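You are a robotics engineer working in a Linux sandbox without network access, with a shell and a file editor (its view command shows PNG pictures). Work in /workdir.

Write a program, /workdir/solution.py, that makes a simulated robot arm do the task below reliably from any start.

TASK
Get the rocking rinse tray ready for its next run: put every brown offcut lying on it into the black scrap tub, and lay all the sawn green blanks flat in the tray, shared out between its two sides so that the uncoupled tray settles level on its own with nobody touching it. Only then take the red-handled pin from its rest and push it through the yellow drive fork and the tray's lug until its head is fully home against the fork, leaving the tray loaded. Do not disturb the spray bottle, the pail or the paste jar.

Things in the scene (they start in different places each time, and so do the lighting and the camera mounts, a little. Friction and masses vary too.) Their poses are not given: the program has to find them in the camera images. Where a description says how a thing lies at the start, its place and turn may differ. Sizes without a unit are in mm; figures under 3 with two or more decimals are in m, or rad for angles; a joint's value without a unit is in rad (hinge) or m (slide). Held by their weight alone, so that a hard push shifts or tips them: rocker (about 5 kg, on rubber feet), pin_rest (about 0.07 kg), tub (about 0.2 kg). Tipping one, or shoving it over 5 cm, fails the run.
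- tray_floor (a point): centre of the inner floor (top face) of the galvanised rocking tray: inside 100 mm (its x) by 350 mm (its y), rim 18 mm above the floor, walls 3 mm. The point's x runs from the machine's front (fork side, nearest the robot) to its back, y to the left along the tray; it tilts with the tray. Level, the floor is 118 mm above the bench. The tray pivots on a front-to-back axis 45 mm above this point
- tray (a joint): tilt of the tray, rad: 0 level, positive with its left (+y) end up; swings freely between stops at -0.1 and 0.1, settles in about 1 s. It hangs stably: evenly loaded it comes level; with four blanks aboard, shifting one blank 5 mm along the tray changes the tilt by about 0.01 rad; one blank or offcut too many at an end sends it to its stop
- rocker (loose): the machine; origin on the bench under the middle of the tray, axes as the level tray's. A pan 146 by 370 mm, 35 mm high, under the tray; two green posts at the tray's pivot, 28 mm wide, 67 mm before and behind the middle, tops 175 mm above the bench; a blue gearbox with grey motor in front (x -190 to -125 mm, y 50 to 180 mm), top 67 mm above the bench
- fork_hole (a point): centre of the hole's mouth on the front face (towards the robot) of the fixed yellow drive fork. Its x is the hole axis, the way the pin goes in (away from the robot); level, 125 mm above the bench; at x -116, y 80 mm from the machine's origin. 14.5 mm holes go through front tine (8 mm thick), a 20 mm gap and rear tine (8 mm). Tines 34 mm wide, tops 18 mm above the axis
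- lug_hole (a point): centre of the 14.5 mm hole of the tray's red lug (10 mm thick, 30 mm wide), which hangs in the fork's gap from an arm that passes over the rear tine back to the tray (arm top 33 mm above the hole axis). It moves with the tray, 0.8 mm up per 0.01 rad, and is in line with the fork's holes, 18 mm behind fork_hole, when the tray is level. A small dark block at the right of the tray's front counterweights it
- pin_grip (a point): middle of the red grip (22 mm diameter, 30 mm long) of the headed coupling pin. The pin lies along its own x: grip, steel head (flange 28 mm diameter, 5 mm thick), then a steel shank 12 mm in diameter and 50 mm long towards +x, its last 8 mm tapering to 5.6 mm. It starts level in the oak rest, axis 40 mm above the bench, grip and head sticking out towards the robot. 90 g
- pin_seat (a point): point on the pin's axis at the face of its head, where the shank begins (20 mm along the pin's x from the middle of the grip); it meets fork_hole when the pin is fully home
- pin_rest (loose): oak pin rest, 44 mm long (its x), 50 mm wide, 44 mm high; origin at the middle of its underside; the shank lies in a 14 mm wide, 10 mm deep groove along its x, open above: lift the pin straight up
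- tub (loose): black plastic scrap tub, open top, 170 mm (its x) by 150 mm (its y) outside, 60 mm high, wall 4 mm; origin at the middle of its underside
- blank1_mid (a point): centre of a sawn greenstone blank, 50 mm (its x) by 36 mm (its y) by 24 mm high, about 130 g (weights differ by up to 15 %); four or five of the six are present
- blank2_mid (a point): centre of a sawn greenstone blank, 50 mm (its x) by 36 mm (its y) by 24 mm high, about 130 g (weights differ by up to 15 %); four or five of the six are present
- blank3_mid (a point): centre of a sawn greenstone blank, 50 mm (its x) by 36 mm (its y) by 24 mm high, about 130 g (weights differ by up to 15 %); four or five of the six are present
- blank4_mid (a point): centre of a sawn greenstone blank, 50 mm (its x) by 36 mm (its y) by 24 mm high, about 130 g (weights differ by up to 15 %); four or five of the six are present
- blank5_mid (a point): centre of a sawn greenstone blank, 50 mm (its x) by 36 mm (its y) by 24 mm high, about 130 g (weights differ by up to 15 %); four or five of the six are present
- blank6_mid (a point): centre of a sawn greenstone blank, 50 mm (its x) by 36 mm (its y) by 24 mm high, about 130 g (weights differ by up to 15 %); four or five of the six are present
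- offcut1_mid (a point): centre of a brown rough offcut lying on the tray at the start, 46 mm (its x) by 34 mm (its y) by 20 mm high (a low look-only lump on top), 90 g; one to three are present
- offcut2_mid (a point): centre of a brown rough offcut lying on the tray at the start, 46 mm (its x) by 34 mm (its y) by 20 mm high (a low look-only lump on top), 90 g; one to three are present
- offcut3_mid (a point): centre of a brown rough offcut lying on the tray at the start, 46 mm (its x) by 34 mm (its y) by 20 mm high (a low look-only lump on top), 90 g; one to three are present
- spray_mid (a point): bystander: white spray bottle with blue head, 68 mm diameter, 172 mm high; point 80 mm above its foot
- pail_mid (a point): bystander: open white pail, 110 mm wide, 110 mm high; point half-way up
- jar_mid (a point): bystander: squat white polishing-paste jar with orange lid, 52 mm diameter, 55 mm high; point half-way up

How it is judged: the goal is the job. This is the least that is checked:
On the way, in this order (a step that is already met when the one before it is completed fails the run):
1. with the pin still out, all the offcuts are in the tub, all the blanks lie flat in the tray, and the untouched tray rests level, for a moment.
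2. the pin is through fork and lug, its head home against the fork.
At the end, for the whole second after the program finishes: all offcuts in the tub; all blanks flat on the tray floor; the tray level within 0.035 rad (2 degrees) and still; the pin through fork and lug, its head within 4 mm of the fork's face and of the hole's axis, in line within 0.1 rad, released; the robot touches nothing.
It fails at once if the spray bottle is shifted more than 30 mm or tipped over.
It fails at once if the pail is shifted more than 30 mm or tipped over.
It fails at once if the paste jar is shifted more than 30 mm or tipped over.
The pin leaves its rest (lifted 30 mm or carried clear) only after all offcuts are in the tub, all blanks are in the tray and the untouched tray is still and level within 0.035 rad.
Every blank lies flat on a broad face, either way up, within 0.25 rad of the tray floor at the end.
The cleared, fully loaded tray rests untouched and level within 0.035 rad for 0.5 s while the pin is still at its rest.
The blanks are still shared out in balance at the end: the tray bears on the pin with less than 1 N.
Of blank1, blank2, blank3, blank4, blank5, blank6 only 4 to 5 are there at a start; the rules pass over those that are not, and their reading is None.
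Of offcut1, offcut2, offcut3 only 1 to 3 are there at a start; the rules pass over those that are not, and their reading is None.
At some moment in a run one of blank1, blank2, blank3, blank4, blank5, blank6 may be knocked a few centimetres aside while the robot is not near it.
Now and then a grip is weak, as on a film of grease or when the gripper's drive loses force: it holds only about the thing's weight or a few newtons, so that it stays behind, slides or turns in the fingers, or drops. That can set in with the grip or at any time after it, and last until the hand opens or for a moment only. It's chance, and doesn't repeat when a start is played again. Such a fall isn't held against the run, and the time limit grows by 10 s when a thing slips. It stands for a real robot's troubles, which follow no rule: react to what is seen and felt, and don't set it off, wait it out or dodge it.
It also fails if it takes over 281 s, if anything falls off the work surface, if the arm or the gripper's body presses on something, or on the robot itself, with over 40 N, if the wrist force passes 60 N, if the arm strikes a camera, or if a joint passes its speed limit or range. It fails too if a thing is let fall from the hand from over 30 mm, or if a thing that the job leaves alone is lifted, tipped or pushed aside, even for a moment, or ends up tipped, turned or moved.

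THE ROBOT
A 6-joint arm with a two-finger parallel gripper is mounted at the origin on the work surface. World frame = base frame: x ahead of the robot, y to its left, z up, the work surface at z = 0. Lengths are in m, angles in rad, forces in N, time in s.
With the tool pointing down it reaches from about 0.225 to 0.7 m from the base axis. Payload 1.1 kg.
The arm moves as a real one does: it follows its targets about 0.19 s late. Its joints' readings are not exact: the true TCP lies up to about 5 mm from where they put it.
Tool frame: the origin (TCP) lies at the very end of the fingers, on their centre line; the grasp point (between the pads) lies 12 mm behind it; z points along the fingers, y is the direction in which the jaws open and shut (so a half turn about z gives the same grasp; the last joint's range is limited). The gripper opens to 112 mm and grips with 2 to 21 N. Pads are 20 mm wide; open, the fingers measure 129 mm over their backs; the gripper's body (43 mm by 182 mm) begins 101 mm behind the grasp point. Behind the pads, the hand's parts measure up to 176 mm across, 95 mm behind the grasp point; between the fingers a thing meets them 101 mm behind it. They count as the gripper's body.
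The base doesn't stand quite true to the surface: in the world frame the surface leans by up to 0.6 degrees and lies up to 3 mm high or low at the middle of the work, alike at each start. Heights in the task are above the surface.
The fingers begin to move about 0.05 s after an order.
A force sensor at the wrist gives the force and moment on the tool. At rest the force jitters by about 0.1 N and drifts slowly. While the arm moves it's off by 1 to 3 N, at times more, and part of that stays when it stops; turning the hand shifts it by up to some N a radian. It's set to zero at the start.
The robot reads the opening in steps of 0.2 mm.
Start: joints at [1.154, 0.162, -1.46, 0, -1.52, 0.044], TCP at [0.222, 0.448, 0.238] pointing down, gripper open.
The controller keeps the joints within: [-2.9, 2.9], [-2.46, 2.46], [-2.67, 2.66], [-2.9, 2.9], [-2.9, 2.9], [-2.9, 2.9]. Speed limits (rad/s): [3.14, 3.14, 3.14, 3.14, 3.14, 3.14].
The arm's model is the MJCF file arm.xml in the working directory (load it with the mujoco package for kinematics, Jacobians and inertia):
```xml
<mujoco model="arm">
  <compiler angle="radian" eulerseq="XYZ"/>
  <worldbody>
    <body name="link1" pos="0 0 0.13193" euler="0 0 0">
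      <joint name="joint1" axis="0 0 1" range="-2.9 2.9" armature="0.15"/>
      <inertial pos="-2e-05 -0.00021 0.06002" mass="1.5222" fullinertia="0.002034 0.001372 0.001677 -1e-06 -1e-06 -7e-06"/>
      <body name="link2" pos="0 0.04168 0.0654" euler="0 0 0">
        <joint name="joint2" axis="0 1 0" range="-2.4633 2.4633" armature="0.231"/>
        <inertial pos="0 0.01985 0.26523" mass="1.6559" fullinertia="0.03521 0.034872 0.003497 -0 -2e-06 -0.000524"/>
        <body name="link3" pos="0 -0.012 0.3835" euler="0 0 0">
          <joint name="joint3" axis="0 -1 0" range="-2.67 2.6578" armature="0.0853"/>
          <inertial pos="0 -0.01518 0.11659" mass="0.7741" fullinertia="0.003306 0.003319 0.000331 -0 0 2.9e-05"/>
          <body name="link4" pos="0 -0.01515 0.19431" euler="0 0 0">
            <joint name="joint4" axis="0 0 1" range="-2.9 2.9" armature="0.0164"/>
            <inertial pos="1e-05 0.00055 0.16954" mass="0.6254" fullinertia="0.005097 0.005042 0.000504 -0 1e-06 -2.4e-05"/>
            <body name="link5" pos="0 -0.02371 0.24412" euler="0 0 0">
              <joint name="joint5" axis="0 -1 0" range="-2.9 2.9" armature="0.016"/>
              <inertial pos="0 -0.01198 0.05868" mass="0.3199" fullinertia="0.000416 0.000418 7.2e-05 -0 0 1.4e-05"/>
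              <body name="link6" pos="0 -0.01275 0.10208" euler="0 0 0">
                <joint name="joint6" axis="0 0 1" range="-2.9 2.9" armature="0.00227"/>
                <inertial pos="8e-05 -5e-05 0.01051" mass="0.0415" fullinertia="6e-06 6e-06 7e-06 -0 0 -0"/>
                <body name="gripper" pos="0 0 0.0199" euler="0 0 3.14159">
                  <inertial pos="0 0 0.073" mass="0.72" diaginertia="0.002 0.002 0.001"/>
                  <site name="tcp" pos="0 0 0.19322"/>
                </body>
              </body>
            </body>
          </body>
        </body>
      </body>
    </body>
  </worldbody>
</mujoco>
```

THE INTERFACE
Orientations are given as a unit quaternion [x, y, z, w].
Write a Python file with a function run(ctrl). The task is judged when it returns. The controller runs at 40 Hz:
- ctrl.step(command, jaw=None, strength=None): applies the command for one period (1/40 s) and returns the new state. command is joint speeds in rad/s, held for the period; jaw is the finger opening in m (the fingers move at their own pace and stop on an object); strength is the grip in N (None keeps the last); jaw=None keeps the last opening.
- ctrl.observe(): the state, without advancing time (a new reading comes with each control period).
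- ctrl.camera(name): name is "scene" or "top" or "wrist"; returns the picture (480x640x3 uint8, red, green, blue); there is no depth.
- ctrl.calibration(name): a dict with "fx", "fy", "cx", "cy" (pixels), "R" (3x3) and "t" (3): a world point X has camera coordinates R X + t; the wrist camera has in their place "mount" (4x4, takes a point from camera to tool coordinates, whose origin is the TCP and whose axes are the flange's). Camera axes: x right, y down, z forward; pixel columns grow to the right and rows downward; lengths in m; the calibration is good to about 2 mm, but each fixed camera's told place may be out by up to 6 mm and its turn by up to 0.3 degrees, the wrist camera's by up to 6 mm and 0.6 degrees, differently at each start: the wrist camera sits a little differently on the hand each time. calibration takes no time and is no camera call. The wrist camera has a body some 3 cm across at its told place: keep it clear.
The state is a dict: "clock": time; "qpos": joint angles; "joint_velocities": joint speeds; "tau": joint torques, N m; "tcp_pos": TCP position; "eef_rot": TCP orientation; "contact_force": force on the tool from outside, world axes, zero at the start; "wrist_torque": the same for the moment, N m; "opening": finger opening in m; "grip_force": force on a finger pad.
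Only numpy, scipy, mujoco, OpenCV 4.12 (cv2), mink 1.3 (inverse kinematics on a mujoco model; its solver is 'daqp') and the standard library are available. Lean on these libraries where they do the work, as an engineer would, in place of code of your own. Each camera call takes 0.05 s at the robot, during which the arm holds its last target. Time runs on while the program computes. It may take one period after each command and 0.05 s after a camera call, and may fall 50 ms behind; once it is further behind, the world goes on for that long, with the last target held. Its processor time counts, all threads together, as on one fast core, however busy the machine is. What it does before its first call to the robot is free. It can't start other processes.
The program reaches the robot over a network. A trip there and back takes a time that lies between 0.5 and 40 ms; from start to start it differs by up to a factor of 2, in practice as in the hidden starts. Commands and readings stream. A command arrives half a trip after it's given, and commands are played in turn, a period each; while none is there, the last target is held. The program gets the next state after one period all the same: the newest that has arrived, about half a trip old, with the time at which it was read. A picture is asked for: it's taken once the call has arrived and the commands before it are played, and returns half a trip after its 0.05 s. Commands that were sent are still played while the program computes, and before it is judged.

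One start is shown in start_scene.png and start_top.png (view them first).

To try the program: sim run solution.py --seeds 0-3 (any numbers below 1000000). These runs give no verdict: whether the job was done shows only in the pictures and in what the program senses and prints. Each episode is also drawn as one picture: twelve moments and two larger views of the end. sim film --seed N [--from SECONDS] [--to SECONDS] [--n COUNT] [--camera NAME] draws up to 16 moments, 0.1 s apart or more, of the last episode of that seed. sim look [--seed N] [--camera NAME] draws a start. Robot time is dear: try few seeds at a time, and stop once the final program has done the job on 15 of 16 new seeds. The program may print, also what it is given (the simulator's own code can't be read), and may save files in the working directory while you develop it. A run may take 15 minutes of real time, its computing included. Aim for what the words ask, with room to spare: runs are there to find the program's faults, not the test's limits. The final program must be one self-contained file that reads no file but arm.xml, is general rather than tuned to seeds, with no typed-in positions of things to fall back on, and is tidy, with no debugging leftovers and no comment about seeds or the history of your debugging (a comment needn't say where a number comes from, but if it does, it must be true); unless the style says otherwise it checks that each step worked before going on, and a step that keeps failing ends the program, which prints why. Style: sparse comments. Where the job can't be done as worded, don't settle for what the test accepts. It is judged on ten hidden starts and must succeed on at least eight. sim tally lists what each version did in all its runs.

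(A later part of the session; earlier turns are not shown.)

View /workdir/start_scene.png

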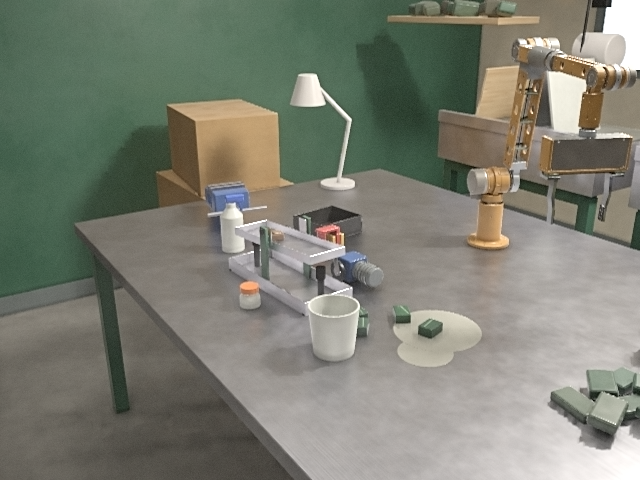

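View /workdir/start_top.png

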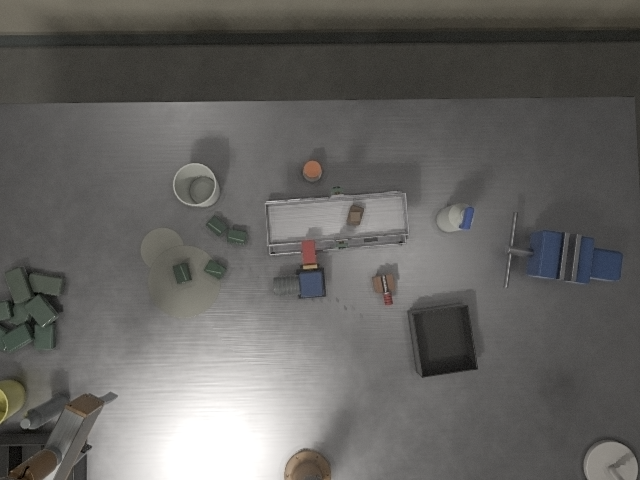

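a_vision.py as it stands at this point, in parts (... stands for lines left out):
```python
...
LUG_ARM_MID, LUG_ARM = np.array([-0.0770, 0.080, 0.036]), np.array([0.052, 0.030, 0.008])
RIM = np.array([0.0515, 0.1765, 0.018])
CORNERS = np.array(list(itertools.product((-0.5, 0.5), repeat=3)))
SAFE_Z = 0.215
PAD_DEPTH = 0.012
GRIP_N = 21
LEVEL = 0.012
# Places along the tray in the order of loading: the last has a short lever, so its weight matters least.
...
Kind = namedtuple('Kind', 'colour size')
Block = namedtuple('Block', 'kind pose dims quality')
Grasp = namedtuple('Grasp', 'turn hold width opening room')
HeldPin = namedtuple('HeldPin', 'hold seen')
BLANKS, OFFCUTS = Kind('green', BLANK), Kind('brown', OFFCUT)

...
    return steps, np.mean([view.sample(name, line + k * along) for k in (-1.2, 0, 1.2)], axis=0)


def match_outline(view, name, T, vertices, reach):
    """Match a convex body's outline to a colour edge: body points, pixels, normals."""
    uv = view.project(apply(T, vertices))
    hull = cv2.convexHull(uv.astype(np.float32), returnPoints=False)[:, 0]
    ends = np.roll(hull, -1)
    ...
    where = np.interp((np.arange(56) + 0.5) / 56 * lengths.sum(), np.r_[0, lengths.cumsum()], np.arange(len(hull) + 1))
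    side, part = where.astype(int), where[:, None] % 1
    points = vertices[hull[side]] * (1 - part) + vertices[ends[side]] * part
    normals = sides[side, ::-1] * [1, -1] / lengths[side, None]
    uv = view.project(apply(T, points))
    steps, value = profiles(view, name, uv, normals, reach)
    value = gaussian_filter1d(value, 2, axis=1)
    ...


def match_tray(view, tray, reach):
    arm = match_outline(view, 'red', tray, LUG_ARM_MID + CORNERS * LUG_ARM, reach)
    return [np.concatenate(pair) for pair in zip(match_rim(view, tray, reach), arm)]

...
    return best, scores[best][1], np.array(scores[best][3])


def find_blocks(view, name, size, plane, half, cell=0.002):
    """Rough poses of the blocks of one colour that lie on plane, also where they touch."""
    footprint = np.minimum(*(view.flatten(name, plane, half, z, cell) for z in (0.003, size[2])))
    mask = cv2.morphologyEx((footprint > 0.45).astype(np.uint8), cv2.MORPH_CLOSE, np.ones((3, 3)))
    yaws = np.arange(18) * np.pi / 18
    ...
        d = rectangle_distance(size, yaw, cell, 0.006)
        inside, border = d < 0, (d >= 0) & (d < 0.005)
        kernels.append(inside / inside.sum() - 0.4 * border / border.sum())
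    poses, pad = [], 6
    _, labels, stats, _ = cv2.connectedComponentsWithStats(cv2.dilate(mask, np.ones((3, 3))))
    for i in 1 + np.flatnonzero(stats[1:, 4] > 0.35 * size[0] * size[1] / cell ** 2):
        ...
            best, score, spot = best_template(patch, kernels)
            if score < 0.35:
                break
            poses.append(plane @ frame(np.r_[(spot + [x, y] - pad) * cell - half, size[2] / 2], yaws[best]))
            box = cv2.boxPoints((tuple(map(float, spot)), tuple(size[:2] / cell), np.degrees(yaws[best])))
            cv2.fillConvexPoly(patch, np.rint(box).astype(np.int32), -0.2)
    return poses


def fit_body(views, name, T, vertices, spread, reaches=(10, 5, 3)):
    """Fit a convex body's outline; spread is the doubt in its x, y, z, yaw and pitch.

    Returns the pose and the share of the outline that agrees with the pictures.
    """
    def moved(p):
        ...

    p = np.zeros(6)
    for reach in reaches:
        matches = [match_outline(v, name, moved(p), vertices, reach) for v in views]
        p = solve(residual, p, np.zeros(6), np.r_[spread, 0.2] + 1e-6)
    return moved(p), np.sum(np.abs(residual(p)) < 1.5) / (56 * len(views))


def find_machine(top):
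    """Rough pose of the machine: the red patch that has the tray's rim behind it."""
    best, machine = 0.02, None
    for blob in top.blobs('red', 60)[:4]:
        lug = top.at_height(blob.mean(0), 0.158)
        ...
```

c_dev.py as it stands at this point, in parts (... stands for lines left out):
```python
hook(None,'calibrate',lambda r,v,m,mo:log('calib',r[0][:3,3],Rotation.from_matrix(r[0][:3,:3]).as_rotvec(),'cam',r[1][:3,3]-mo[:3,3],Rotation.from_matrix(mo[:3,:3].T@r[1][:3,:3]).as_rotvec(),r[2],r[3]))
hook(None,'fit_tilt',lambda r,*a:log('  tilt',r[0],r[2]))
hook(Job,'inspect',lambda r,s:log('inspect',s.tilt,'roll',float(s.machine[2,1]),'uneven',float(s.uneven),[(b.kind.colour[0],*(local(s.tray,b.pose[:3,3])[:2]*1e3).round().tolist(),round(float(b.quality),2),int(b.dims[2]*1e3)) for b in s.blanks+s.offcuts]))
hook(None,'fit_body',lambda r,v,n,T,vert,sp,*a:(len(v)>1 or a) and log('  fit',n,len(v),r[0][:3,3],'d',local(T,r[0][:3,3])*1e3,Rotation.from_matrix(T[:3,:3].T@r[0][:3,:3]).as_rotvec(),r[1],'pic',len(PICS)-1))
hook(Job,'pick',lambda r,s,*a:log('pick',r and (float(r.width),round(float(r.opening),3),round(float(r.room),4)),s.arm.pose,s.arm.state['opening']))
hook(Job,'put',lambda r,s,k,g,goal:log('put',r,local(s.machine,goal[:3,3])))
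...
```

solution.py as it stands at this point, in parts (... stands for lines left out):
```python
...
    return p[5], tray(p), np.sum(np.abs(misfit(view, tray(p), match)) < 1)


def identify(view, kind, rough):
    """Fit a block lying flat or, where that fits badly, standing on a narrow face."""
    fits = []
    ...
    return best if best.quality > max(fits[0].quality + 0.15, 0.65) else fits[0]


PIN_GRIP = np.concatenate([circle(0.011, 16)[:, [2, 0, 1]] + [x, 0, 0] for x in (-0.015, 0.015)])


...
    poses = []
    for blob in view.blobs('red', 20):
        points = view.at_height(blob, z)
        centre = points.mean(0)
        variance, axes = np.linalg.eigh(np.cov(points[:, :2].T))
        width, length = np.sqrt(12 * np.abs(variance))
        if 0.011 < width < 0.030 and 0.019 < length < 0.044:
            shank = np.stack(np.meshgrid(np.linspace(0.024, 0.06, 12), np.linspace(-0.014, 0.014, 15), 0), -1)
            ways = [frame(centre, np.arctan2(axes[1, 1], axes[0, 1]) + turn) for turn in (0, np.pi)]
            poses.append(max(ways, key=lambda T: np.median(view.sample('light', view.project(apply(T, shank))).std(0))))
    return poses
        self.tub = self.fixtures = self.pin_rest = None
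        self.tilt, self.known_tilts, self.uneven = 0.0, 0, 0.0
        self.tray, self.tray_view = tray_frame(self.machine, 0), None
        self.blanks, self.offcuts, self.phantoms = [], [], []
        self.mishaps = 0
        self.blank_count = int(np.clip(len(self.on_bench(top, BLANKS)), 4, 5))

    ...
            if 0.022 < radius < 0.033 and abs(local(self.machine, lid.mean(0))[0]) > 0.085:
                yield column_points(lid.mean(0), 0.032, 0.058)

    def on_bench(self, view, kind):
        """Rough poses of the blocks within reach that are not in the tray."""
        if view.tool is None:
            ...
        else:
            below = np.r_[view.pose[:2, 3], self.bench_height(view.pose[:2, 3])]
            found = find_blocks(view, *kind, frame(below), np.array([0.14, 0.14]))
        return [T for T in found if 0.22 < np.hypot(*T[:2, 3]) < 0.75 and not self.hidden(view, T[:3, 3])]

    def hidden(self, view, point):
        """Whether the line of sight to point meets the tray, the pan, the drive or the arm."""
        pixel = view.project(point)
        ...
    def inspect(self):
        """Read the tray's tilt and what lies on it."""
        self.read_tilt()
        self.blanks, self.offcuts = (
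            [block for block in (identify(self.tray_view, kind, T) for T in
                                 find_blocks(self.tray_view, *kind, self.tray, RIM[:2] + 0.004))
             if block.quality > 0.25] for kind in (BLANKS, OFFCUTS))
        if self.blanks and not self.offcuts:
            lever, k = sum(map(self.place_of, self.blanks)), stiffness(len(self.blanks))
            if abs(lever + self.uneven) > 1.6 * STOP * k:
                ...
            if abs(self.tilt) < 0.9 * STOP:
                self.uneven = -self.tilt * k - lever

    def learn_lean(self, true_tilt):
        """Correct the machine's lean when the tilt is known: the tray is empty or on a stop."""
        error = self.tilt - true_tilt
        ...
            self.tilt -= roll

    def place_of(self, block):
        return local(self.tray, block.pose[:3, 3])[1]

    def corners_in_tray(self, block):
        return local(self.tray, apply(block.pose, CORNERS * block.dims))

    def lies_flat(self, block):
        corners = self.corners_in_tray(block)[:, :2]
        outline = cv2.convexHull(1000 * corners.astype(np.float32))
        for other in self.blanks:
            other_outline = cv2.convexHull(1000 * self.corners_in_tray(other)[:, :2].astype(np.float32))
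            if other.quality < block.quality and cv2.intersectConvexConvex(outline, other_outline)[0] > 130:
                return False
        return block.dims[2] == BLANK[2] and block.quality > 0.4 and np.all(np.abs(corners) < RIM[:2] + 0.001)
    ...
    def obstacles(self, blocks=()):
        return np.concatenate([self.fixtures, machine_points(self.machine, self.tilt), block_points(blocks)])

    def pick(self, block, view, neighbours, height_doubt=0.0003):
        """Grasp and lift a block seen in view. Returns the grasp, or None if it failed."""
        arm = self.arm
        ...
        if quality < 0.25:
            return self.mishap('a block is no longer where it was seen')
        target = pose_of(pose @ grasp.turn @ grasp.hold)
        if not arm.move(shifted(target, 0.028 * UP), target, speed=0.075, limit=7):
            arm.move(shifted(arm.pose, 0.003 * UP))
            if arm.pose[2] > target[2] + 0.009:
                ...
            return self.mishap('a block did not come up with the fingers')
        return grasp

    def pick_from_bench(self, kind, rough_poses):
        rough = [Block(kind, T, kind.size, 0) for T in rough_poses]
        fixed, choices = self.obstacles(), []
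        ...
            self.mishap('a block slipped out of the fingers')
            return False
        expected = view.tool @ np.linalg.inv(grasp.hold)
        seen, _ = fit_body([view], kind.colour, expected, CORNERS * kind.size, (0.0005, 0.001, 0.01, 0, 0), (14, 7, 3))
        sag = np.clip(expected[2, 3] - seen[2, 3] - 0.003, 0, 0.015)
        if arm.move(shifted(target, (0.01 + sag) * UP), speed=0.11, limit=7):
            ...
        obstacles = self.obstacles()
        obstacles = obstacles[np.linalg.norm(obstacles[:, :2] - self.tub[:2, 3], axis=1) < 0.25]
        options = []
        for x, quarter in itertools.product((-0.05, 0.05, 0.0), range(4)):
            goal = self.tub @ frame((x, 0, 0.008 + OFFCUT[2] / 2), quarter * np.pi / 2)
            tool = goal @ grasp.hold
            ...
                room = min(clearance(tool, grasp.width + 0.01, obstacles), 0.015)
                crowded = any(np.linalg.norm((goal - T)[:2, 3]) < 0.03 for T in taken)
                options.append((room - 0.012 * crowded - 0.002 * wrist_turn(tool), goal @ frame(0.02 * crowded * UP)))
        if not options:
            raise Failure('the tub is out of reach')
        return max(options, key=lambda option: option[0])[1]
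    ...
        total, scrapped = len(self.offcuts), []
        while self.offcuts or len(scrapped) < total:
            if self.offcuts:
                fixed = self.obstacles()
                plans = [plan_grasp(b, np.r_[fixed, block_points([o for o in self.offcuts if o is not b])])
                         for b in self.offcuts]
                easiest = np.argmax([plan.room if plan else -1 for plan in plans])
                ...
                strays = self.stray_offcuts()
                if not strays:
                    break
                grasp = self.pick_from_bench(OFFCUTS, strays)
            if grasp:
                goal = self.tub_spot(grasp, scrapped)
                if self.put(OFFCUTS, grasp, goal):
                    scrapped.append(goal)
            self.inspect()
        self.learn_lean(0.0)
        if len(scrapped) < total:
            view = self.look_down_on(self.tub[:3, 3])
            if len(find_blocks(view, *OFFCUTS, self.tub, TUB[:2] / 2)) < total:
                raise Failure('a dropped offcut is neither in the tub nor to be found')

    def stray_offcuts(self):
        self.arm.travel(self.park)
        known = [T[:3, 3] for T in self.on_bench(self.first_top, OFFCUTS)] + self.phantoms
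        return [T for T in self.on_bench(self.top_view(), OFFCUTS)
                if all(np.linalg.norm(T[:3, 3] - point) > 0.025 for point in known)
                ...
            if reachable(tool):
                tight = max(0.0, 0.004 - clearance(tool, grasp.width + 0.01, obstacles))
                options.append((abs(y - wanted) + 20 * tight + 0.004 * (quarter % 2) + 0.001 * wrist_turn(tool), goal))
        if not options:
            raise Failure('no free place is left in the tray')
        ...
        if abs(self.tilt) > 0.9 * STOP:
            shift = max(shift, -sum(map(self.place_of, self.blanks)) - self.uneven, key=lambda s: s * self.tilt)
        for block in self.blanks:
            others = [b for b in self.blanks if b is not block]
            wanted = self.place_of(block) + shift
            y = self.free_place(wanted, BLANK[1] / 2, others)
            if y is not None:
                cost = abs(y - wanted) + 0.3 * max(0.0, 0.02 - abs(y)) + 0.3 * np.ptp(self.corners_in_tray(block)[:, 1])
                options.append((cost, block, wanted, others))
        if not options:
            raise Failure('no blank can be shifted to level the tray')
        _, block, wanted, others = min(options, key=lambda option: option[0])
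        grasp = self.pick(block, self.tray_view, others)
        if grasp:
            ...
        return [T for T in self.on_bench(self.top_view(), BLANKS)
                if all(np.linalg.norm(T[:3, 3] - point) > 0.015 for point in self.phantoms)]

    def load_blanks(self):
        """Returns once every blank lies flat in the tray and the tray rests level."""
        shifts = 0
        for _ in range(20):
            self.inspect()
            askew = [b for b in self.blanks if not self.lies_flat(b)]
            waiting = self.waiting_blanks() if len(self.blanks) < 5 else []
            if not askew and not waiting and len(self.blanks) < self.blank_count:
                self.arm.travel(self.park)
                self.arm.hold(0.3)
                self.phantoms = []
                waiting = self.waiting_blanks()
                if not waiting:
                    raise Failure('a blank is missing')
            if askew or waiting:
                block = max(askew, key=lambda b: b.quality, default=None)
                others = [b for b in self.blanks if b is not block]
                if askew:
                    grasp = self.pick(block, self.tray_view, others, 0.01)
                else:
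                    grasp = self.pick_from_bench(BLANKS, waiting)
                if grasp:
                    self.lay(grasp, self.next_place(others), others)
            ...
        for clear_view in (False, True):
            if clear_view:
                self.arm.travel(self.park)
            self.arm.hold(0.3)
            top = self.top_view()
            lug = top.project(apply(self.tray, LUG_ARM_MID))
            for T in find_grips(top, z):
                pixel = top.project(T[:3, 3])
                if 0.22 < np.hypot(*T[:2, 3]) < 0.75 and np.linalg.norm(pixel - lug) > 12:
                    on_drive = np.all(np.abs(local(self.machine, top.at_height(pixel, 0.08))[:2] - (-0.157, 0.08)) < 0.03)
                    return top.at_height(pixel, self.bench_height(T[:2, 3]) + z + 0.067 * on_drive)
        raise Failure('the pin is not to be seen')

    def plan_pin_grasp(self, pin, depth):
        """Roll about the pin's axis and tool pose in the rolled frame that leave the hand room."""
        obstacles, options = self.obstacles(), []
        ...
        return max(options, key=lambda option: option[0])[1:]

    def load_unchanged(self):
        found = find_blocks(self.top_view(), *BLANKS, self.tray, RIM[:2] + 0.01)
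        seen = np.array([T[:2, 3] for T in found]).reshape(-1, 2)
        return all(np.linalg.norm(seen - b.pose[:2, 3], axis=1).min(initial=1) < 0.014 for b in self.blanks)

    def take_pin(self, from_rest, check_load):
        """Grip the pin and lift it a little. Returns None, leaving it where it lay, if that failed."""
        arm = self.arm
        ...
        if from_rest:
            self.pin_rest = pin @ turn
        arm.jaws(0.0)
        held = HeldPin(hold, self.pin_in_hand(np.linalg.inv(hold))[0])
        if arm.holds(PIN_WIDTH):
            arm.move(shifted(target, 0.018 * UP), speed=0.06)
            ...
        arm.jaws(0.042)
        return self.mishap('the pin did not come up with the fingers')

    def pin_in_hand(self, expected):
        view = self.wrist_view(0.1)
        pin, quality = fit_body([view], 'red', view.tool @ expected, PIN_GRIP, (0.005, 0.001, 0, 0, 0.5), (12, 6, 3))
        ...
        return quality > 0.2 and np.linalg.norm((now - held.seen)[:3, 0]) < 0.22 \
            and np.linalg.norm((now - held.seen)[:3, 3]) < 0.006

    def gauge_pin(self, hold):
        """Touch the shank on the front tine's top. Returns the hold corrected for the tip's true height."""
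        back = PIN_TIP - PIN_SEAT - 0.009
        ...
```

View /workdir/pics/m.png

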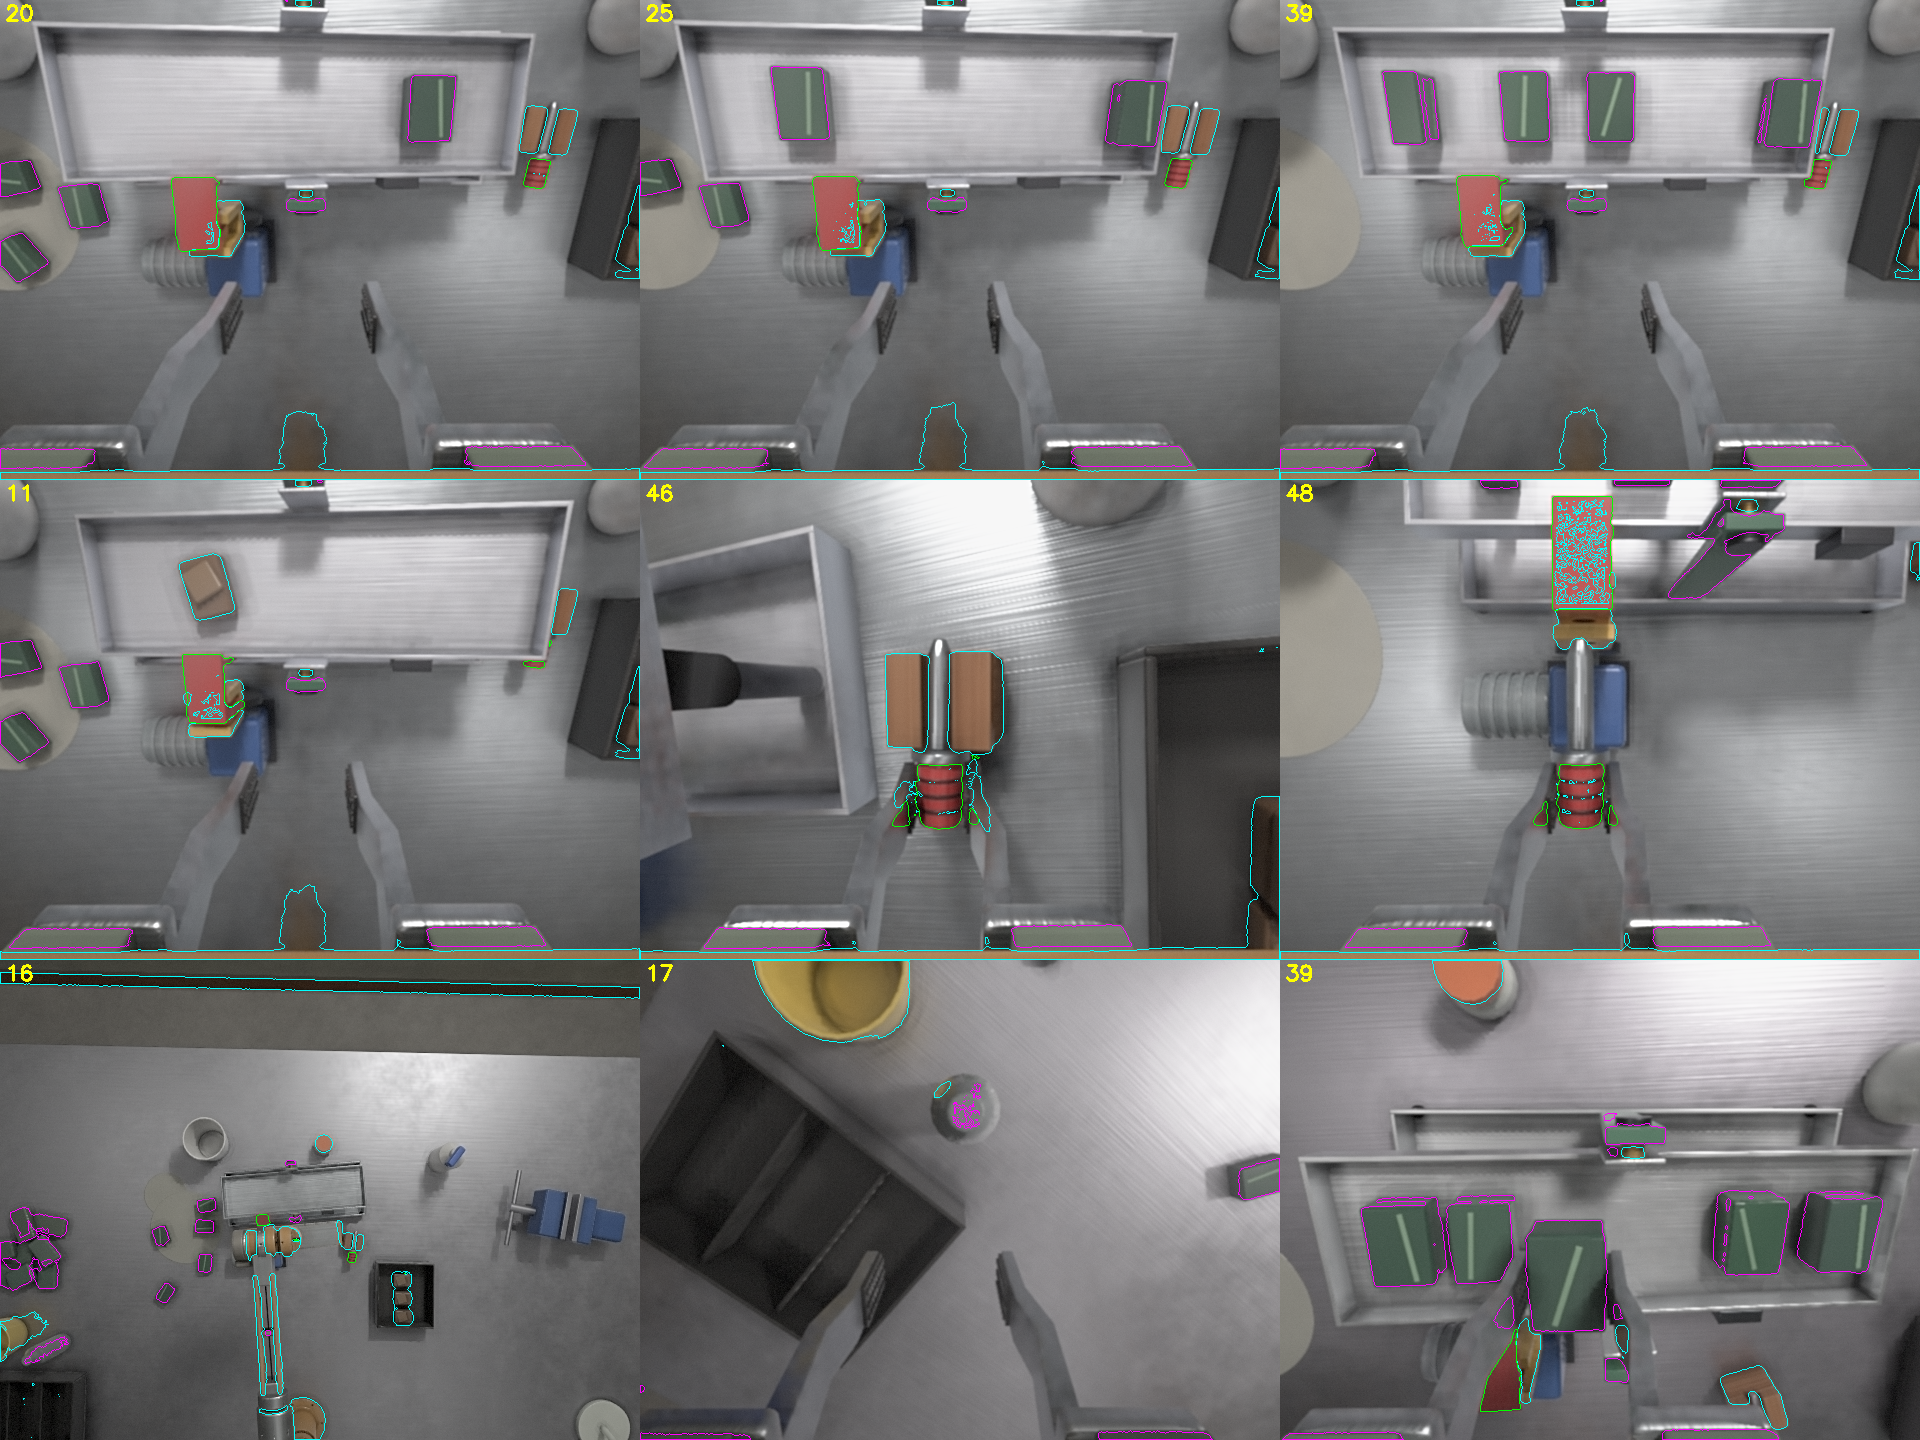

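```bash
cd /workdir; python3 - <<'E'
def rep(a,b):
    global s
    assert a in s,a
    s=s.replace(a,b)
def span(a,b,new):
    global s
    i=s.index(a);j=s.index(b,i);s=s[:i]+new+s[j:]
s=open('a_vision.py').read()
rep('''def match_outline(view, name, T, vertices, reach):
    """Match a convex body's outline to a colour edge: body points, pixels, normals."""
''','''def outline(view, T, vertices):
    """Points of a convex body along its outline in the picture, and the outward normals there."""
''')
rep('''    normals = sides[side, ::-1] * [1, -1] / lengths[side, None]
''','''    return points, sides[side, ::-1] * [1, -1] / lengths[side, None]


def match_outline(view, name, T, points, normals, reach):
    """Match an outline to a colour edge: body points, pixels, normals."""
''')
rep("match_outline(view, 'red', tray, LUG_ARM_MID + CORNERS * LUG_ARM, reach)","match_outline(view, 'red', tray, *outline(view, tray, LUG_ARM_MID + CORNERS * LUG_ARM), reach)")
rep("spread, reaches=(10, 5, 3)):","spread, reaches=(10, 5, 3), above=-1.0):")
rep("    Returns the pose and the share of the outline that agrees with the pictures.","    Only body points with z over `above` count. Returns the pose and the share of them that agree.")
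span("        matches = [match_outline(v, name, moved(p)","\n\ndef find_machine",'''        matches, total = [], 0
        for view in views:
            points, normals = outline(view, moved(p), vertices)
            used = points[:, 2] > above
            total += used.sum()
            matches.append(match_outline(view, name, moved(p), points[used], normals[used], reach))
        p = solve(residual, p, np.zeros(6), np.r_[spread, 0.2] + 1e-6)
    return moved(p), np.sum(np.abs(residual(p)) < 1.5) / total


def fit_block(views, block, height_doubt=0.0003):
    """Fit a block by the edges of its top: its sides mirror the ground and lose their colour."""
    pose, quality = fit_body(views, block.kind.colour, block.pose, CORNERS * block.dims,
                             (0.01, 0.01, height_doubt, 0.3, 0), (12, 6, 3), block.dims[2] / 2 - 1e-4)
    return block._replace(pose=pose, quality=quality)
''')
rep("def find_blocks(view, name, size, plane, half, cell=0.002):\n    \"\"\"Rough poses of the blocks of one colour that lie on plane, also where they touch.\"\"\"\n","def find_blocks(view, kind, plane, half, cell=0.002):\n    \"\"\"The blocks of one kind that lie on plane, roughly placed, also where they touch.\"\"\"\n    name, size = kind\n")
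rep("    poses, pad = [], 6","    blocks, pad = [], 6")
rep("            poses.append(plane @ frame(np.r_[(spot + [x, y] - pad) * cell - half, size[2] / 2], yaws[best]))\n","            pose = plane @ frame(np.r_[(spot + [x, y] - pad) * cell - half, size[2] / 2], yaws[best])\n            blocks.append(Block(kind, pose, size, score))\n")
rep("-0.2)\n    return poses","-0.2)\n    return blocks")
rep("SAFE_Z = 0.215\n","SAFE_Z = 0.215\nNEAREST, EASY_REACH, FARTHEST = 0.22, 0.712, 0.77\n")
rep("'hold seen'","'hold ends'")
open('a_vision.py','w').write(s)

s=open('b_rest.py').read()
span("def identify","PIN_GRIP =",'''def identify(view, rough):
    """Fit a block seen from straight above, lying flat or else standing on a narrow face."""
    fits = []
    for order in itertools.permutations(range(3)):
        dims = rough.kind.size[list(order)]
        start = rough._replace(pose=rough.pose @ frame((dims - rough.dims) / 2 * UP), dims=dims)
        fits.append(fit_block([view], start))
        if fits[0].quality > 0.8:
            break
    return max(fits, key=lambda block: block.quality + 0.15 * is_flat(block))


def is_flat(block):
    return block.dims[2] == block.kind.size[2]


def centre(block):
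    return block.pose[:3, 3]


def nearest(blocks, point, within):
    near = [b for b in blocks if np.linalg.norm((centre(b) - point)[:2]) < within]
    return min(near, key=lambda b: np.linalg.norm((centre(b) - point)[:2]), default=None)


def without(blocks, block):
    return [b for b in blocks if b is not block]


def overlap(*pair):
    """Area, mm2, that two blocks share when seen from above."""
    hulls = [cv2.convexHull(1000 * apply(b.pose, CORNERS * b.dims)[:, :2].astype(np.float32)) for b in pair]
    return cv2.intersectConvexConvex(*hulls)[0]


''')
rep("        centre = points.mean(0)\n","");rep("[frame(centre, np","[frame(points.mean(0), np")
rep("self.blanks, self.offcuts, self.phantoms = [], [], []","self.blanks, self.offcuts, self.checked, self.phantoms = [], [], [], []")
span("    def on_bench","    def hidden",'''    def on_bench(self, view, kind, reach=EASY_REACH):
        if view.tool is None:
            found = find_blocks(view, kind, frame((0.4, 0, 0)), np.array([0.4, 0.7]), 0.0025)
        else:
            below = np.r_[view.pose[:2, 3], self.bench_height(view.pose[:2, 3])]
            found = find_blocks(view, kind, frame(below), np.array([0.14, 0.14]))
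        return [b for b in found if NEAREST < np.hypot(*centre(b)[:2]) < reach and not self.hidden(view, centre(b))]

    def on_tray(self, view, kind):
        found = [fit_block([view], b) for b in find_blocks(view, kind, self.tray, RIM[:2] + 0.006)]
        return [b for b in found if b.quality > 0.15]

''')
span("        self.blanks, self.offcuts = (\n","        if self.blanks and not self.offcuts",'''        self.offcuts = self.on_tray(self.tray_view, OFFCUTS)
        self.checked = [self.check_blank(b) for b in self.on_tray(self.tray_view, BLANKS)]
        self.blanks = []
        for _, block in sorted(self.checked, key=lambda entry: -entry[1].quality):
            block = block._replace(pose=self.tray @ block.pose)
            if block.quality > 0.25 and not nearest(self.blanks, centre(block), 0.012):
                self.blanks.append(block)
''')
rep("    def learn_lean",'''    def check_blank(self, rough):
        """Look straight down on a blank that is new or has moved: rough place and fit, in the tray's frame."""
        place = local(self.tray, centre(rough))
        for entry in self.checked:
            if np.linalg.norm(entry[0] - place) < 0.003:
                return entry
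        block = identify(self.look_down_on(centre(rough), heading(self.machine)), rough)
        return place, block._replace(pose=np.linalg.inv(self.tray) @ block.pose)

    def learn_lean''')
span("    def lies_flat","    # Blocks",'''    def lies_flat(self, block):
        return (is_flat(block) and block.quality > 0.45
                and np.all(np.abs(self.corners_in_tray(block)[:, :2]) < RIM[:2] + 0.001)
                and all(overlap(block, other) < 100 for other in without(self.blanks, block)))

''')
span("    def pick(self","        if not arm.move(shifted(target, 0.028",'''    def easiest(self, candidates, blocks):
        """The first candidate with room for the hand, or else the one with most, and the hand's yaw for it."""
        fixed, choices = self.obstacles(), []
        for block in candidates:
            grasp = plan_grasp(block, np.r_[fixed, block_points(without(blocks, block))])
            if grasp:
                choices.append((grasp.room, block, heading(block.pose @ grasp.turn @ grasp.hold)))
                if grasp.room > 0.006:
                    break
        if not choices:
            raise Failure('a block lies out of reach')
        return max(choices, key=lambda choice: choice[0])[1:]

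    def pick_from_tray(self, candidates):
        """Returns the grasp, or None, and the blocks that stay behind."""
        blocks = self.blanks + self.offcuts
        rough, yaw = self.easiest(candidates, blocks)
        view = self.look_down_on(centre(rough), yaw)
        block, others = identify(view, rough), without(blocks, rough)
        self.checked = [e for e in self.checked if np.linalg.norm(apply(self.tray, e[0]) - centre(rough)) > 0.02]
        return self.pick(block, view, others, 0.0003 if block.quality > 0.6 else 0.01), others

    def pick_from_bench(self, candidates):
        rough, yaw = self.easiest(candidates, candidates)
        for _ in range(2):
            view = self.look_down_on(centre(rough), yaw)
            blocks = [fit_block([view], b) for b in self.on_bench(view, rough.kind, FARTHEST)]
            expected, rough = centre(rough), nearest(blocks, centre(rough), 0.09)
            if rough is None or np.linalg.norm(centre(rough) - expected) < 0.025:
                break
        block = rough and identify(view, rough)
        if block is None or block.quality < 0.35:
            self.phantoms.append(expected)
            return self.mishap('no block where the top camera showed one')
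        return self.pick(block, view, without(blocks, rough), 0.002)

    def pick(self, block, view, neighbours, height_doubt):
        """Grasp and lift a block seen in view. Returns the grasp, or None if it failed."""
        arm = self.arm
        grasp = plan_grasp(block, self.obstacles(neighbours))
        if grasp is None or grasp.room < -0.003:
            return self.mishap('no room to grasp a block')
        arm.hold(DT, jaw=grasp.opening)
        arm.travel(shifted(pose_of(block.pose @ grasp.turn @ grasp.hold), 0.045 * UP))
        close_view = self.wrist_view()
        block = fit_block([view, close_view], block, height_doubt)
        if fit_block([close_view], block).quality < 0.25:
            return self.mishap('a block is no longer where it was seen')
        target = pose_of(block.pose @ grasp.turn @ grasp.hold)
''')
span("    def pick_from_bench(self, kind, rough_poses)","    def put(","")
rep("        seen, _ = fit_body([view], kind.colour, expected, CORNERS * kind.size, (0.0005, 0.001, 0.01, 0, 0), (14, 7, 3))","        seen, _ = fit_body([view], kind.colour, expected, CORNERS * kind.size, (0.0003, 0.0003, 0.01, 0, 0), above=0)")
span("        for x, quarter in itertools.product((-0.05","        if not options:",'''        for x, y, quarter in itertools.product((-0.05, 0.05, 0.0), (0.0, -0.041, 0.041), range(4)):
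            goal = self.tub @ frame((x, y, 0.008 + OFFCUT[2] / 2), quarter * np.pi / 2)
            tool = goal @ grasp.hold
            if reachable(tool):
                room = min(clearance(tool, grasp.width + 0.01, obstacles), 0.015)
                on_top = any(overlap(Block(OFFCUTS, goal, OFFCUT, 1), other) > 0 for other in taken)
                score = room - 0.012 * on_top - 0.002 * wrist_turn(tool) - 0.1 * abs(y)
                options.append((score, goal @ frame(OFFCUT[2] * on_top * UP)))
''')
span("                fixed = self.obstacles()\n                plans","            else:\n                strays","                grasp, _ = self.pick_from_tray(self.offcuts)\n")
rep("self.pick_from_bench(OFFCUTS, strays)","self.pick_from_bench(strays)")
rep("scrapped.append(goal)","scrapped.append(Block(OFFCUTS, goal, OFFCUT, 1))")
rep("find_blocks(view, *OFFCUTS,","find_blocks(view, OFFCUTS,")
span("        known = [T[:3, 3]","    def lay(",'''        self.arm.hold(0.3)
        scenery = self.on_bench(self.first_top, OFFCUTS, FARTHEST)
        return [b for b in self.loose(OFFCUTS, FARTHEST) if not nearest(scenery, centre(b), 0.025)
                and np.any(np.abs(local(self.tub, centre(b))[:2]) > TUB[:2] / 2)]

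    def loose(self, kind, reach=EASY_REACH):
        """What the top camera shows on the bench, nearest first, less what twice proved to be no block."""
        found = [b for b in self.on_bench(self.top_view(), kind, reach)
                 if sum(np.linalg.norm(centre(b) - point) < 0.015 for point in self.phantoms) < 2]
        return sorted(found, key=lambda b: np.linalg.norm(centre(b)))

''')
span("        _, block, wanted, others = min(options","    def load_blanks",'''        _, block, wanted = min(options, key=lambda option: option[0])
        grasp, others = self.pick_from_tray([block])
        if grasp:
            self.lay(grasp, wanted, others)

''')
rep("options.append((cost, block, wanted, others))","options.append((cost, block, wanted))")
rep("            others = [b for b in self.blanks if b is not block]\n            wanted","            wanted");rep("BLANK[1] / 2, others)\n            if y is not None","BLANK[1] / 2, without(self.blanks, block))\n            if y is not None")
rep("self.waiting_blanks() if","self.loose(BLANKS) if")
rep("                self.phantoms = []\n                waiting = self.waiting_blanks()","                waiting = self.loose(BLANKS, FARTHEST)")
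span("                block = max(askew","                if grasp:","                grasp, others = self.pick_from_tray(askew) if askew else (self.pick_from_bench(waiting), self.blanks)\n")
rep("0.22 < np.hypot(*T[:2, 3]) < 0.75","NEAREST < np.hypot(*T[:2, 3]) < FARTHEST")
span("        found = find_blocks(self.top_view(), *BLANKS","    def take_pin",'''        found = find_blocks(self.top_view(), BLANKS, self.tray, RIM[:2] + 0.01)
        return all(nearest(found, centre(b), 0.014) for b in self.blanks)

''')
rep("HeldPin(hold, self.pin_in_hand(np.linalg.inv(hold))[0])","HeldPin(hold, self.grip_ends(hold))")
span("    def pin_in_hand","    def gauge_pin",'''    def grip_ends(self, hold):
        """Where the held pin's red grip seems to begin and end; both change if it slides or turns."""
        view = self.wrist_view(0.1)
        x = np.arange(-0.03, 0.03, 0.0002)
        strip = np.stack(np.meshgrid(x, np.linspace(-0.005, 0.005, 7), PIN_WIDTH / 2), -1)[:, :, 0]
        red = x[view.sample('red', view.project(apply(view.tool @ np.linalg.inv(hold), strip))).mean(0) > 0.5]
        return red[[0, -1]] if len(red) else np.full(2, np.nan)

    def pin_is_firm(self, held):
        return self.arm.holds(PIN_WIDTH) and np.all(np.abs(self.grip_ends(held.hold) - held.ends) < 0.0035)

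''')
rep("local(self.tray, block.pose[:3, 3])[1]","local(self.tray, centre(block))[1]")
open('b_rest.py','w').write(s)
s=open('c_dev.py').read()
rep("lambda r,v,n,T,vert,sp,*a:(len(v)>1 or a) and","lambda r,v,n,T,vert,sp,*a,**k:(len(v)>1 or k) and")
rep("class P:","hook(Job,'grip_ends',lambda r,s,h:log('  ends',r*1e3))\nclass P:")
open('c_dev.py','w').write(s)
E
sh mk; rm d/*.log; sim run dev.py --seeds 36,13,29,41; for f in d/*.log; do echo $f; grep -E 'count|calib|ends|MISH|halt|fit' $f; done
```

```text
seed 36: ran (124.26 s, 2.1 s of it while the program computed)
  peaks (forces smoothed over 0.04 s; joint_speed as a share of its limit): {'wrist_N': 9.4, 'joint_speed': 0.68}
  printed:
    Done: 4 blanks aboard, tilt +0.000 rad, pin home.
    tag 42895
     122.8 inspect 0.0003 roll -0.0014 uneven 0.005 [('g', -1.0, -99.0, 0.93, 24), ('g', -1.0, 27.0, 0.91, 24), ('g', -1.0, 98.0, 0.91, 24), ('g', -1.0, -32.0, 0.89, 24)]
    [' 112.8 push gauge [-0.003  -0.0497]', ' 119.8 push 0.0553 tcp [-0.0199 -0.001  -0.0158] [-9.711  -0.3474  0.7298]', ' 121.7 push gap 0.002']
seed 13: ran (103.77 s, 2.11 s of it while the program computed)
  peaks (forces smoothed over 0.04 s; joint_speed as a share of its limit): {'wrist_N': 2.92, 'joint_speed': 0.67}
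  printed:
    Stopped: a blank is missing.
    tag 02628
     100.3 inspect 0.0232 roll -0.0034 uneven 0.0058 [('g', -0.0, -86.0, 0.93, 24), ('g', -0.0, -142.0, 0.93, 24), ('g', 0.0, 80.0, 0.89, 24), ('g', -0.0, 130.0, 0.89, 24)]
    []
seed 29: ran (116.26 s, 2.16 s of it while the program computed)
  peaks (forces smoothed over 0.04 s; joint_speed as a share of its limit): {'wrist_N': 9.14, 'joint_speed': 0.73}
  printed:
    Done: 4 blanks aboard, tilt +0.001 rad, pin home.
    tag 44160
     114.8 inspect 0.001 roll -0.004 uneven 0.0051 [('g', -1.0, -32.0, 0.91, 24), ('g', -1.0, 29.0, 0.91, 24), ('g', -2.0, -100.0, 0.89, 24), ('g', 0.0, 98.0, 0.89, 24)]
    [' 104.2 push gauge [-0.0018  0.    ]', ' 111.8 push 0.0577 tcp [-0.0193 -0.0005 -0.0127] [-8.9064 -1.1527  0.5731]', ' 113.7 push gap 0.0001']
seed 41: ran (131.45 s, 2.89 s of it while the program computed)
  peaks (forces smoothed over 0.04 s; joint_speed as a share of its limit): {'wrist_N': 9.11, 'joint_speed': 0.75}
  printed:
    Done: 5 blanks aboard, tilt -0.000 rad, pin home.
    tag 66177
     130.0 inspect -0.0004 roll -0.0069 uneven 0.0068 [('g', -1.0, -143.0, 0.95, 24), ('g', 0.0, -86.0, 0.95, 24), ('g', -1.0, 10.0, 0.93, 24), ('g', -0.0, 78.0, 0.91, 24), ('g', -1.0, 134.0, 0.91, 24)]
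    [' 119.8 push gauge [-0.0018  0.    ]', ' 127.0 push 0.0557 tcp [-0.0213 -0.0005 -0.0132] [-9.0609 -2.0226  0.3362]', ' 128.8 push gap 0.0011']
seed 13 drawn, picture: /workdir/pics/film_10_13.png
seed 29 drawn, picture: /workdir/pics/film_10_29.png
seed 36 drawn, picture: /workdir/pics/film_10_36.png
seed 41 drawn, picture: /workdir/pics/film_10_41.png
4 run
d/02628.log
   0.0 count 5 M [0.611  0.0119 0.    ]
   9.2 calib [ 0.5986  0.0109 -0.0022] [ 0.      0.0069 -0.0718] cam [-0.0002 -0.0035  0.0006] [-0.0005 -0.0047  0.0033] 0.017 106.0
  12.7   fit brown 2 [ 0.5962 -0.0995  0.1227] d [ 0.0206  0.4235 -0.174 ] [-0.     0.    -0.002] 0.8557 pic 7
  16.5   fit brown 1 [ 0.5183 -0.3254  0.0723] d [-0.056   0.2278  0.8486] [-0.  0.  0.] 0.5814 pic 8
  22.9   fit brown 2 [ 0.5946 -0.0283  0.1294] d [ 0.4169  0.1632 -0.1894] [0.     0.     0.0094] 0.875 pic 11
  27.0   fit brown 1 [ 0.4683 -0.3251  0.072 ] d [-0.5905  0.0902  1.0885] [ 0. -0. -0.] 0.4359 pic 12
  33.7   fit brown 2 [0.6136 0.1326 0.1109] d [ 1.9475 -0.5134 -3.3221] [-0.      0.     -0.0111] 0.716 pic 15
  38.4   fit brown 1 [ 0.4186 -0.3244  0.0708] d [-0.1726 -0.0502  0.2516] [-0. -0. -0.] 0.5641 pic 16
  46.9   fit green 2 [0.317  0.3355 0.0083] d [-0.0583  0.0925 -3.9996] [-0.     0.    -0.004] 0.9247 pic 21
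  52.9   fit green 1 [ 0.5906 -0.1273  0.1635] d [-0.3078  0.0147 -2.2262] [-0. -0.  0.] 0.2308 pic 22
  62.2   fit green 2 [0.4541 0.3532 0.0092] d [-0.0439 -0.1963 -0.9269] [ 0.     -0.     -0.0061] 0.9247 pic 27
  66.0   fit green 1 [0.6088 0.1446 0.1828] d [-0.262  -0.0207  0.1307] [-0. -0. -0.] 0.7105 pic 28
  75.1   fit green 2 [0.4764 0.4917 0.0088] d [-0.7749  0.1114 -0.9612] [-0.      0.     -0.0027] 0.8495 pic 33
  81.0   fit green 1 [ 0.5946 -0.0705  0.1698] d [-0.1896  0.0001 -1.9564] [ 0. -0.  0.] 0.1282 pic 34
  91.0   fit green 2 [0.5595 0.267  0.0131] d [-0.1951 -0.1084  3.9446] [-0.      0.     -0.0053] 0.7849 pic 39
  94.8   fit green 1 [0.6059 0.0948 0.1843] d [-0.3844 -0.1789  0.3004] [-0. -0. -0.] 0.6842 pic 40
d/42895.log
   0.0 count 4 M [ 0.6172 -0.0456  0.    ]
   9.4 calib [ 0.6146 -0.0391 -0.001 ] [ 0.      0.0004 -0.0281] cam [ 0.0002 -0.0031 -0.0025] [-0.0072  0.0001  0.0058] -0.0003 116.5
  12.7   fit brown 2 [ 0.612  -0.1149  0.1264] d [ 0.1346 -0.117  -0.5559] [-0.     -0.      0.0012] 0.8866 pic 7
  16.9   fit brown 1 [ 0.5087 -0.4332  0.0733] d [-0.0841  0.0182  2.0937] [-0. -0.  0.] 0.7857 pic 8
  23.5   fit brown 2 [ 0.6101 -0.0496  0.1274] d [-0.0915 -0.5322 -0.5108] [0.     0.     0.0024] 0.8 pic 11
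  27.9   fit brown 1 [ 0.459  -0.4287  0.0688] d [ 0.0722  0.0108 -2.3461] [-0. -0.  0.] 0.6977 pic 12
  34.4   fit brown 2 [0.6163 0.0373 0.1184] d [ 0.263   0.6326 -0.6089] [-0.     -0.      0.0089] 0.8625 pic 15
  39.2   fit brown 1 [ 0.5133 -0.3922  0.0654] d [ 0.0822  0.5068 -5.2748] [-0. -0.  0.] 0.7209 pic 16
  47.9   fit green 2 [0.4631 0.3066 0.0052] d [-0.037  -0.4079 -4.6914] [0.     0.     0.0011] 0.9381 pic 21
  52.5   fit green 1 [ 0.6126 -0.1347  0.1737] d [-0.1552  0.2308  1.8735] [-0. -0. -0.] 0.7674 pic 22
  61.9   fit green 2 [0.3539 0.3877 0.0032] d [-0.9457  0.0274 -7.1415] [-0.      0.     -0.0141] 0.9247 pic 28
  66.4   fit green 1 [0.6177 0.0615 0.1816] d [-0.2827 -0.0909  0.6167] [ 0. -0. -0.] 0.8684 pic 29
  74.8   fit green 2 [0.5546 0.2943 0.0061] d [-0.2322  0.0877 -4.2827] [-0.      0.     -0.0007] 0.9032 pic 34
  79.5   fit green 1 [ 0.6152 -0.0697  0.1789] d [-0.5881  0.1055 -0.1861] [-0.  0.  0.] 0.7368 pic 35
  88.6   fit green 2 [0.5231 0.2184 0.0094] d [ 0.0007 -0.135  -1.1412] [ 0.     -0.     -0.0063] 0.8925 pic 40
  92.4   fit green 1 [ 0.6159 -0.0069  0.1798] d [-0.1388 -0.1028 -1.6825] [ 0. -0.  0.] 0.5 pic 41
 101.9   fit red 2 [ 0.5501 -0.2756  0.0381] d [ 0.2716  0.0457 -1.3618] [ 0.     -0.     -0.0026] 0.8393 pic 48
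 104.2   ends [-14.6  14.8]
 105.2   ends [-14.4  15. ]
 108.0   ends [-14.4  15. ]
 112.8   halt [-0.8038  0.2308  0.8668]
 120.0   halt [-9.7786 -0.43    0.6989]
d/44160.log
   0.0 count 4 M [0.6467 0.0031 0.    ]
   9.3 calib [ 0.6428  0.0084 -0.0011] [ 0.      0.0006 -0.0701] cam [ 0.0028 -0.0014  0.0015] [0.0019 0.0009 0.0119] 0.0089 110.5
  12.9   fit brown 2 [ 0.6457 -0.0336  0.1275] d [-0.0888  0.105   0.2263] [0.     0.     0.0004] 0.871 pic 7
  17.0   fit brown 1 [ 0.4627 -0.3169  0.0723] d [-0.3448 -0.1434  0.9187] [ 0. -0.  0.] 0.4615 pic 8
  24.6   fit brown 2 [0.6482 0.0591 0.1222] d [-0.0472 -0.1655 -0.4803] [ 0.    -0.    -0.011] 0.7763 pic 11
  29.0   fit brown 1 [ 0.5131 -0.3211  0.0725] d [-0.2324 -0.0023  1.6738] [-0. -0.  0.] 0.641 pic 12
  37.9   fit green 2 [0.4372 0.3722 0.0065] d [ 0.6293  0.0284 -3.0169] [-0.     0.    -0.009] 0.9247 pic 17
  42.6   fit green 1 [ 0.6371 -0.0869  0.1718] d [-0.2123  0.0809 -0.3073] [ 0. -0. -0.] 0.7105 pic 18
  51.4   fit green 2 [0.5163 0.2677 0.0088] d [-0.1961 -0.0086 -1.0507] [0.     0.     0.0034] 0.8763 pic 23
  55.2   fit green 1 [0.6502 0.11   0.1795] d [-0.022   0.4628 -1.7192] [ 0. -0.  0.] 0.6905 pic 24
  64.1   fit green 2 [0.3852 0.4844 0.0113] d [-0.0894 -0.1213  2.1987] [ 0.     -0.     -0.0113] 0.7634 pic 29
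  69.0   fit green 1 [ 0.6416 -0.0196  0.1785] d [ 0.1715 -0.2585 -0.7044] [-0.  0.  0.] 0.4737 pic 30
  70.4   halt [-0.3764  1.234   3.5347]
  77.8   fit green 2 [0.568  0.2858 0.0099] d [0.2645 0.1067 0.1318] [-0.      0.     -0.0041] 0.7957 pic 35
  83.1   fit green 1 [0.645  0.0403 0.1799] d [-0.1835  0.1647 -1.1063] [-0. -0. -0.] 0.5 pic 36
  93.3   fit red 2 [ 0.3265 -0.3085  0.0393] d [ 0.0351  0.014  -0.8412] [ 0.     -0.     -0.0061] 0.7946 pic 43
  95.7   ends [-14.   13.2]
  96.7   ends [-14.   13.4]
  99.9   ends [-14.2  13.4]
 104.2   halt [-0.2183 -0.8672  1.2591]
 112.0   halt [-9.13   -1.1443  0.7413]
d/66177.log
   0.0 count 5 M [0.6832 0.0619 0.    ]
   9.3 calib [ 0.6852  0.061  -0.0011] [ 0.0001 -0.0031  0.0968] cam [-0.004  -0.0005  0.0031] [ 0.0078 -0.0041  0.0053] 0.0027 113.5
  12.7   fit brown 2 [ 0.6963 -0.0407  0.1165] d [-0.0089 -0.1379 -0.5924] [0.    0.    0.001] 0.8602 pic 7
  17.3   fit brown 1 [ 0.3822 -0.3488  0.0683] d [-0.566   0.1174 -1.1674] [ 0. -0.  0.] 0.641 pic 8
  26.1   fit green 2 [0.4302 0.3341 0.0055] d [ 0.9339 -0.0332 -1.8569] [-0.      0.     -0.0091] 0.9355 pic 13
  30.8   fit green 1 [ 0.6999 -0.0775  0.1677] d [-0.9303  0.1462 -0.9593] [ 0. -0. -0.] 0.7436 pic 14
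  40.8   fit green 2 [0.536  0.2838 0.0115] d [-0.2021  0.7904  2.9022] [-0.      0.     -0.0166] 0.8351 pic 19
  45.9   fit green 1 [0.672  0.1942 0.1821] d [-0.1496  0.2824  0.9807] [-0.  0.  0.] 0.6047 pic 20
  54.7   fit green 2 [0.5481 0.4348 0.0053] d [ 0.0479 -0.2232 -2.3355] [ 0.     -0.     -0.0056] 0.9175 pic 26
  59.3   fit green 1 [ 0.6937 -0.0219  0.1756] d [0.023  0.5465 1.8813] [ 0. -0.  0.] 0.7907 pic 27
  67.7   fit green 2 [0.5232 0.3775 0.0063] d [ 0.9726 -0.0095 -1.8703] [-0.      0.     -0.0065] 0.8817 pic 32
  72.5   fit green 1 [0.6755 0.1425 0.1851] d [-0.4384  0.2593  0.0875] [-0. -0. -0.] 0.6923 pic 33
  83.6   fit green 2 [0.6068 0.3582 0.0075] d [-0.9429  0.0163 -1.1214] [-0.      0.     -0.0063] 0.9032 pic 39
  87.6   fit green 1 [0.6833 0.0735 0.1831] d [-0.6073  0.013   0.5032] [ 0. -0. -0.] 0.8718 pic 40
  97.0   fit green 2 [0.6689 0.1935 0.1295] d [-0.1098 -0.1787  0.1826] [ 0.     -0.     -0.0007] 0.8387 pic 45
 100.0   fit green 1 [0.6709 0.1991 0.1816] d [-0.4608 -0.1771  1.119 ] [ 0. -0.  0.] 0.359 pic 46
 109.8   fit red 2 [ 0.5039 -0.1371  0.0387] d [ 0.0371  0.025  -0.716 ] [-0.     -0.      0.0027] 0.7857 pic 52
 112.1   ends [-13.8  14.8]
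 113.2   ends [-13.8  14.8]
 115.6   ends [-13.8  14.8]
 119.8   halt [-0.5571 -0.3123  0.6055]
 127.1   halt [-9.2158 -2.0256  0.5059]
```

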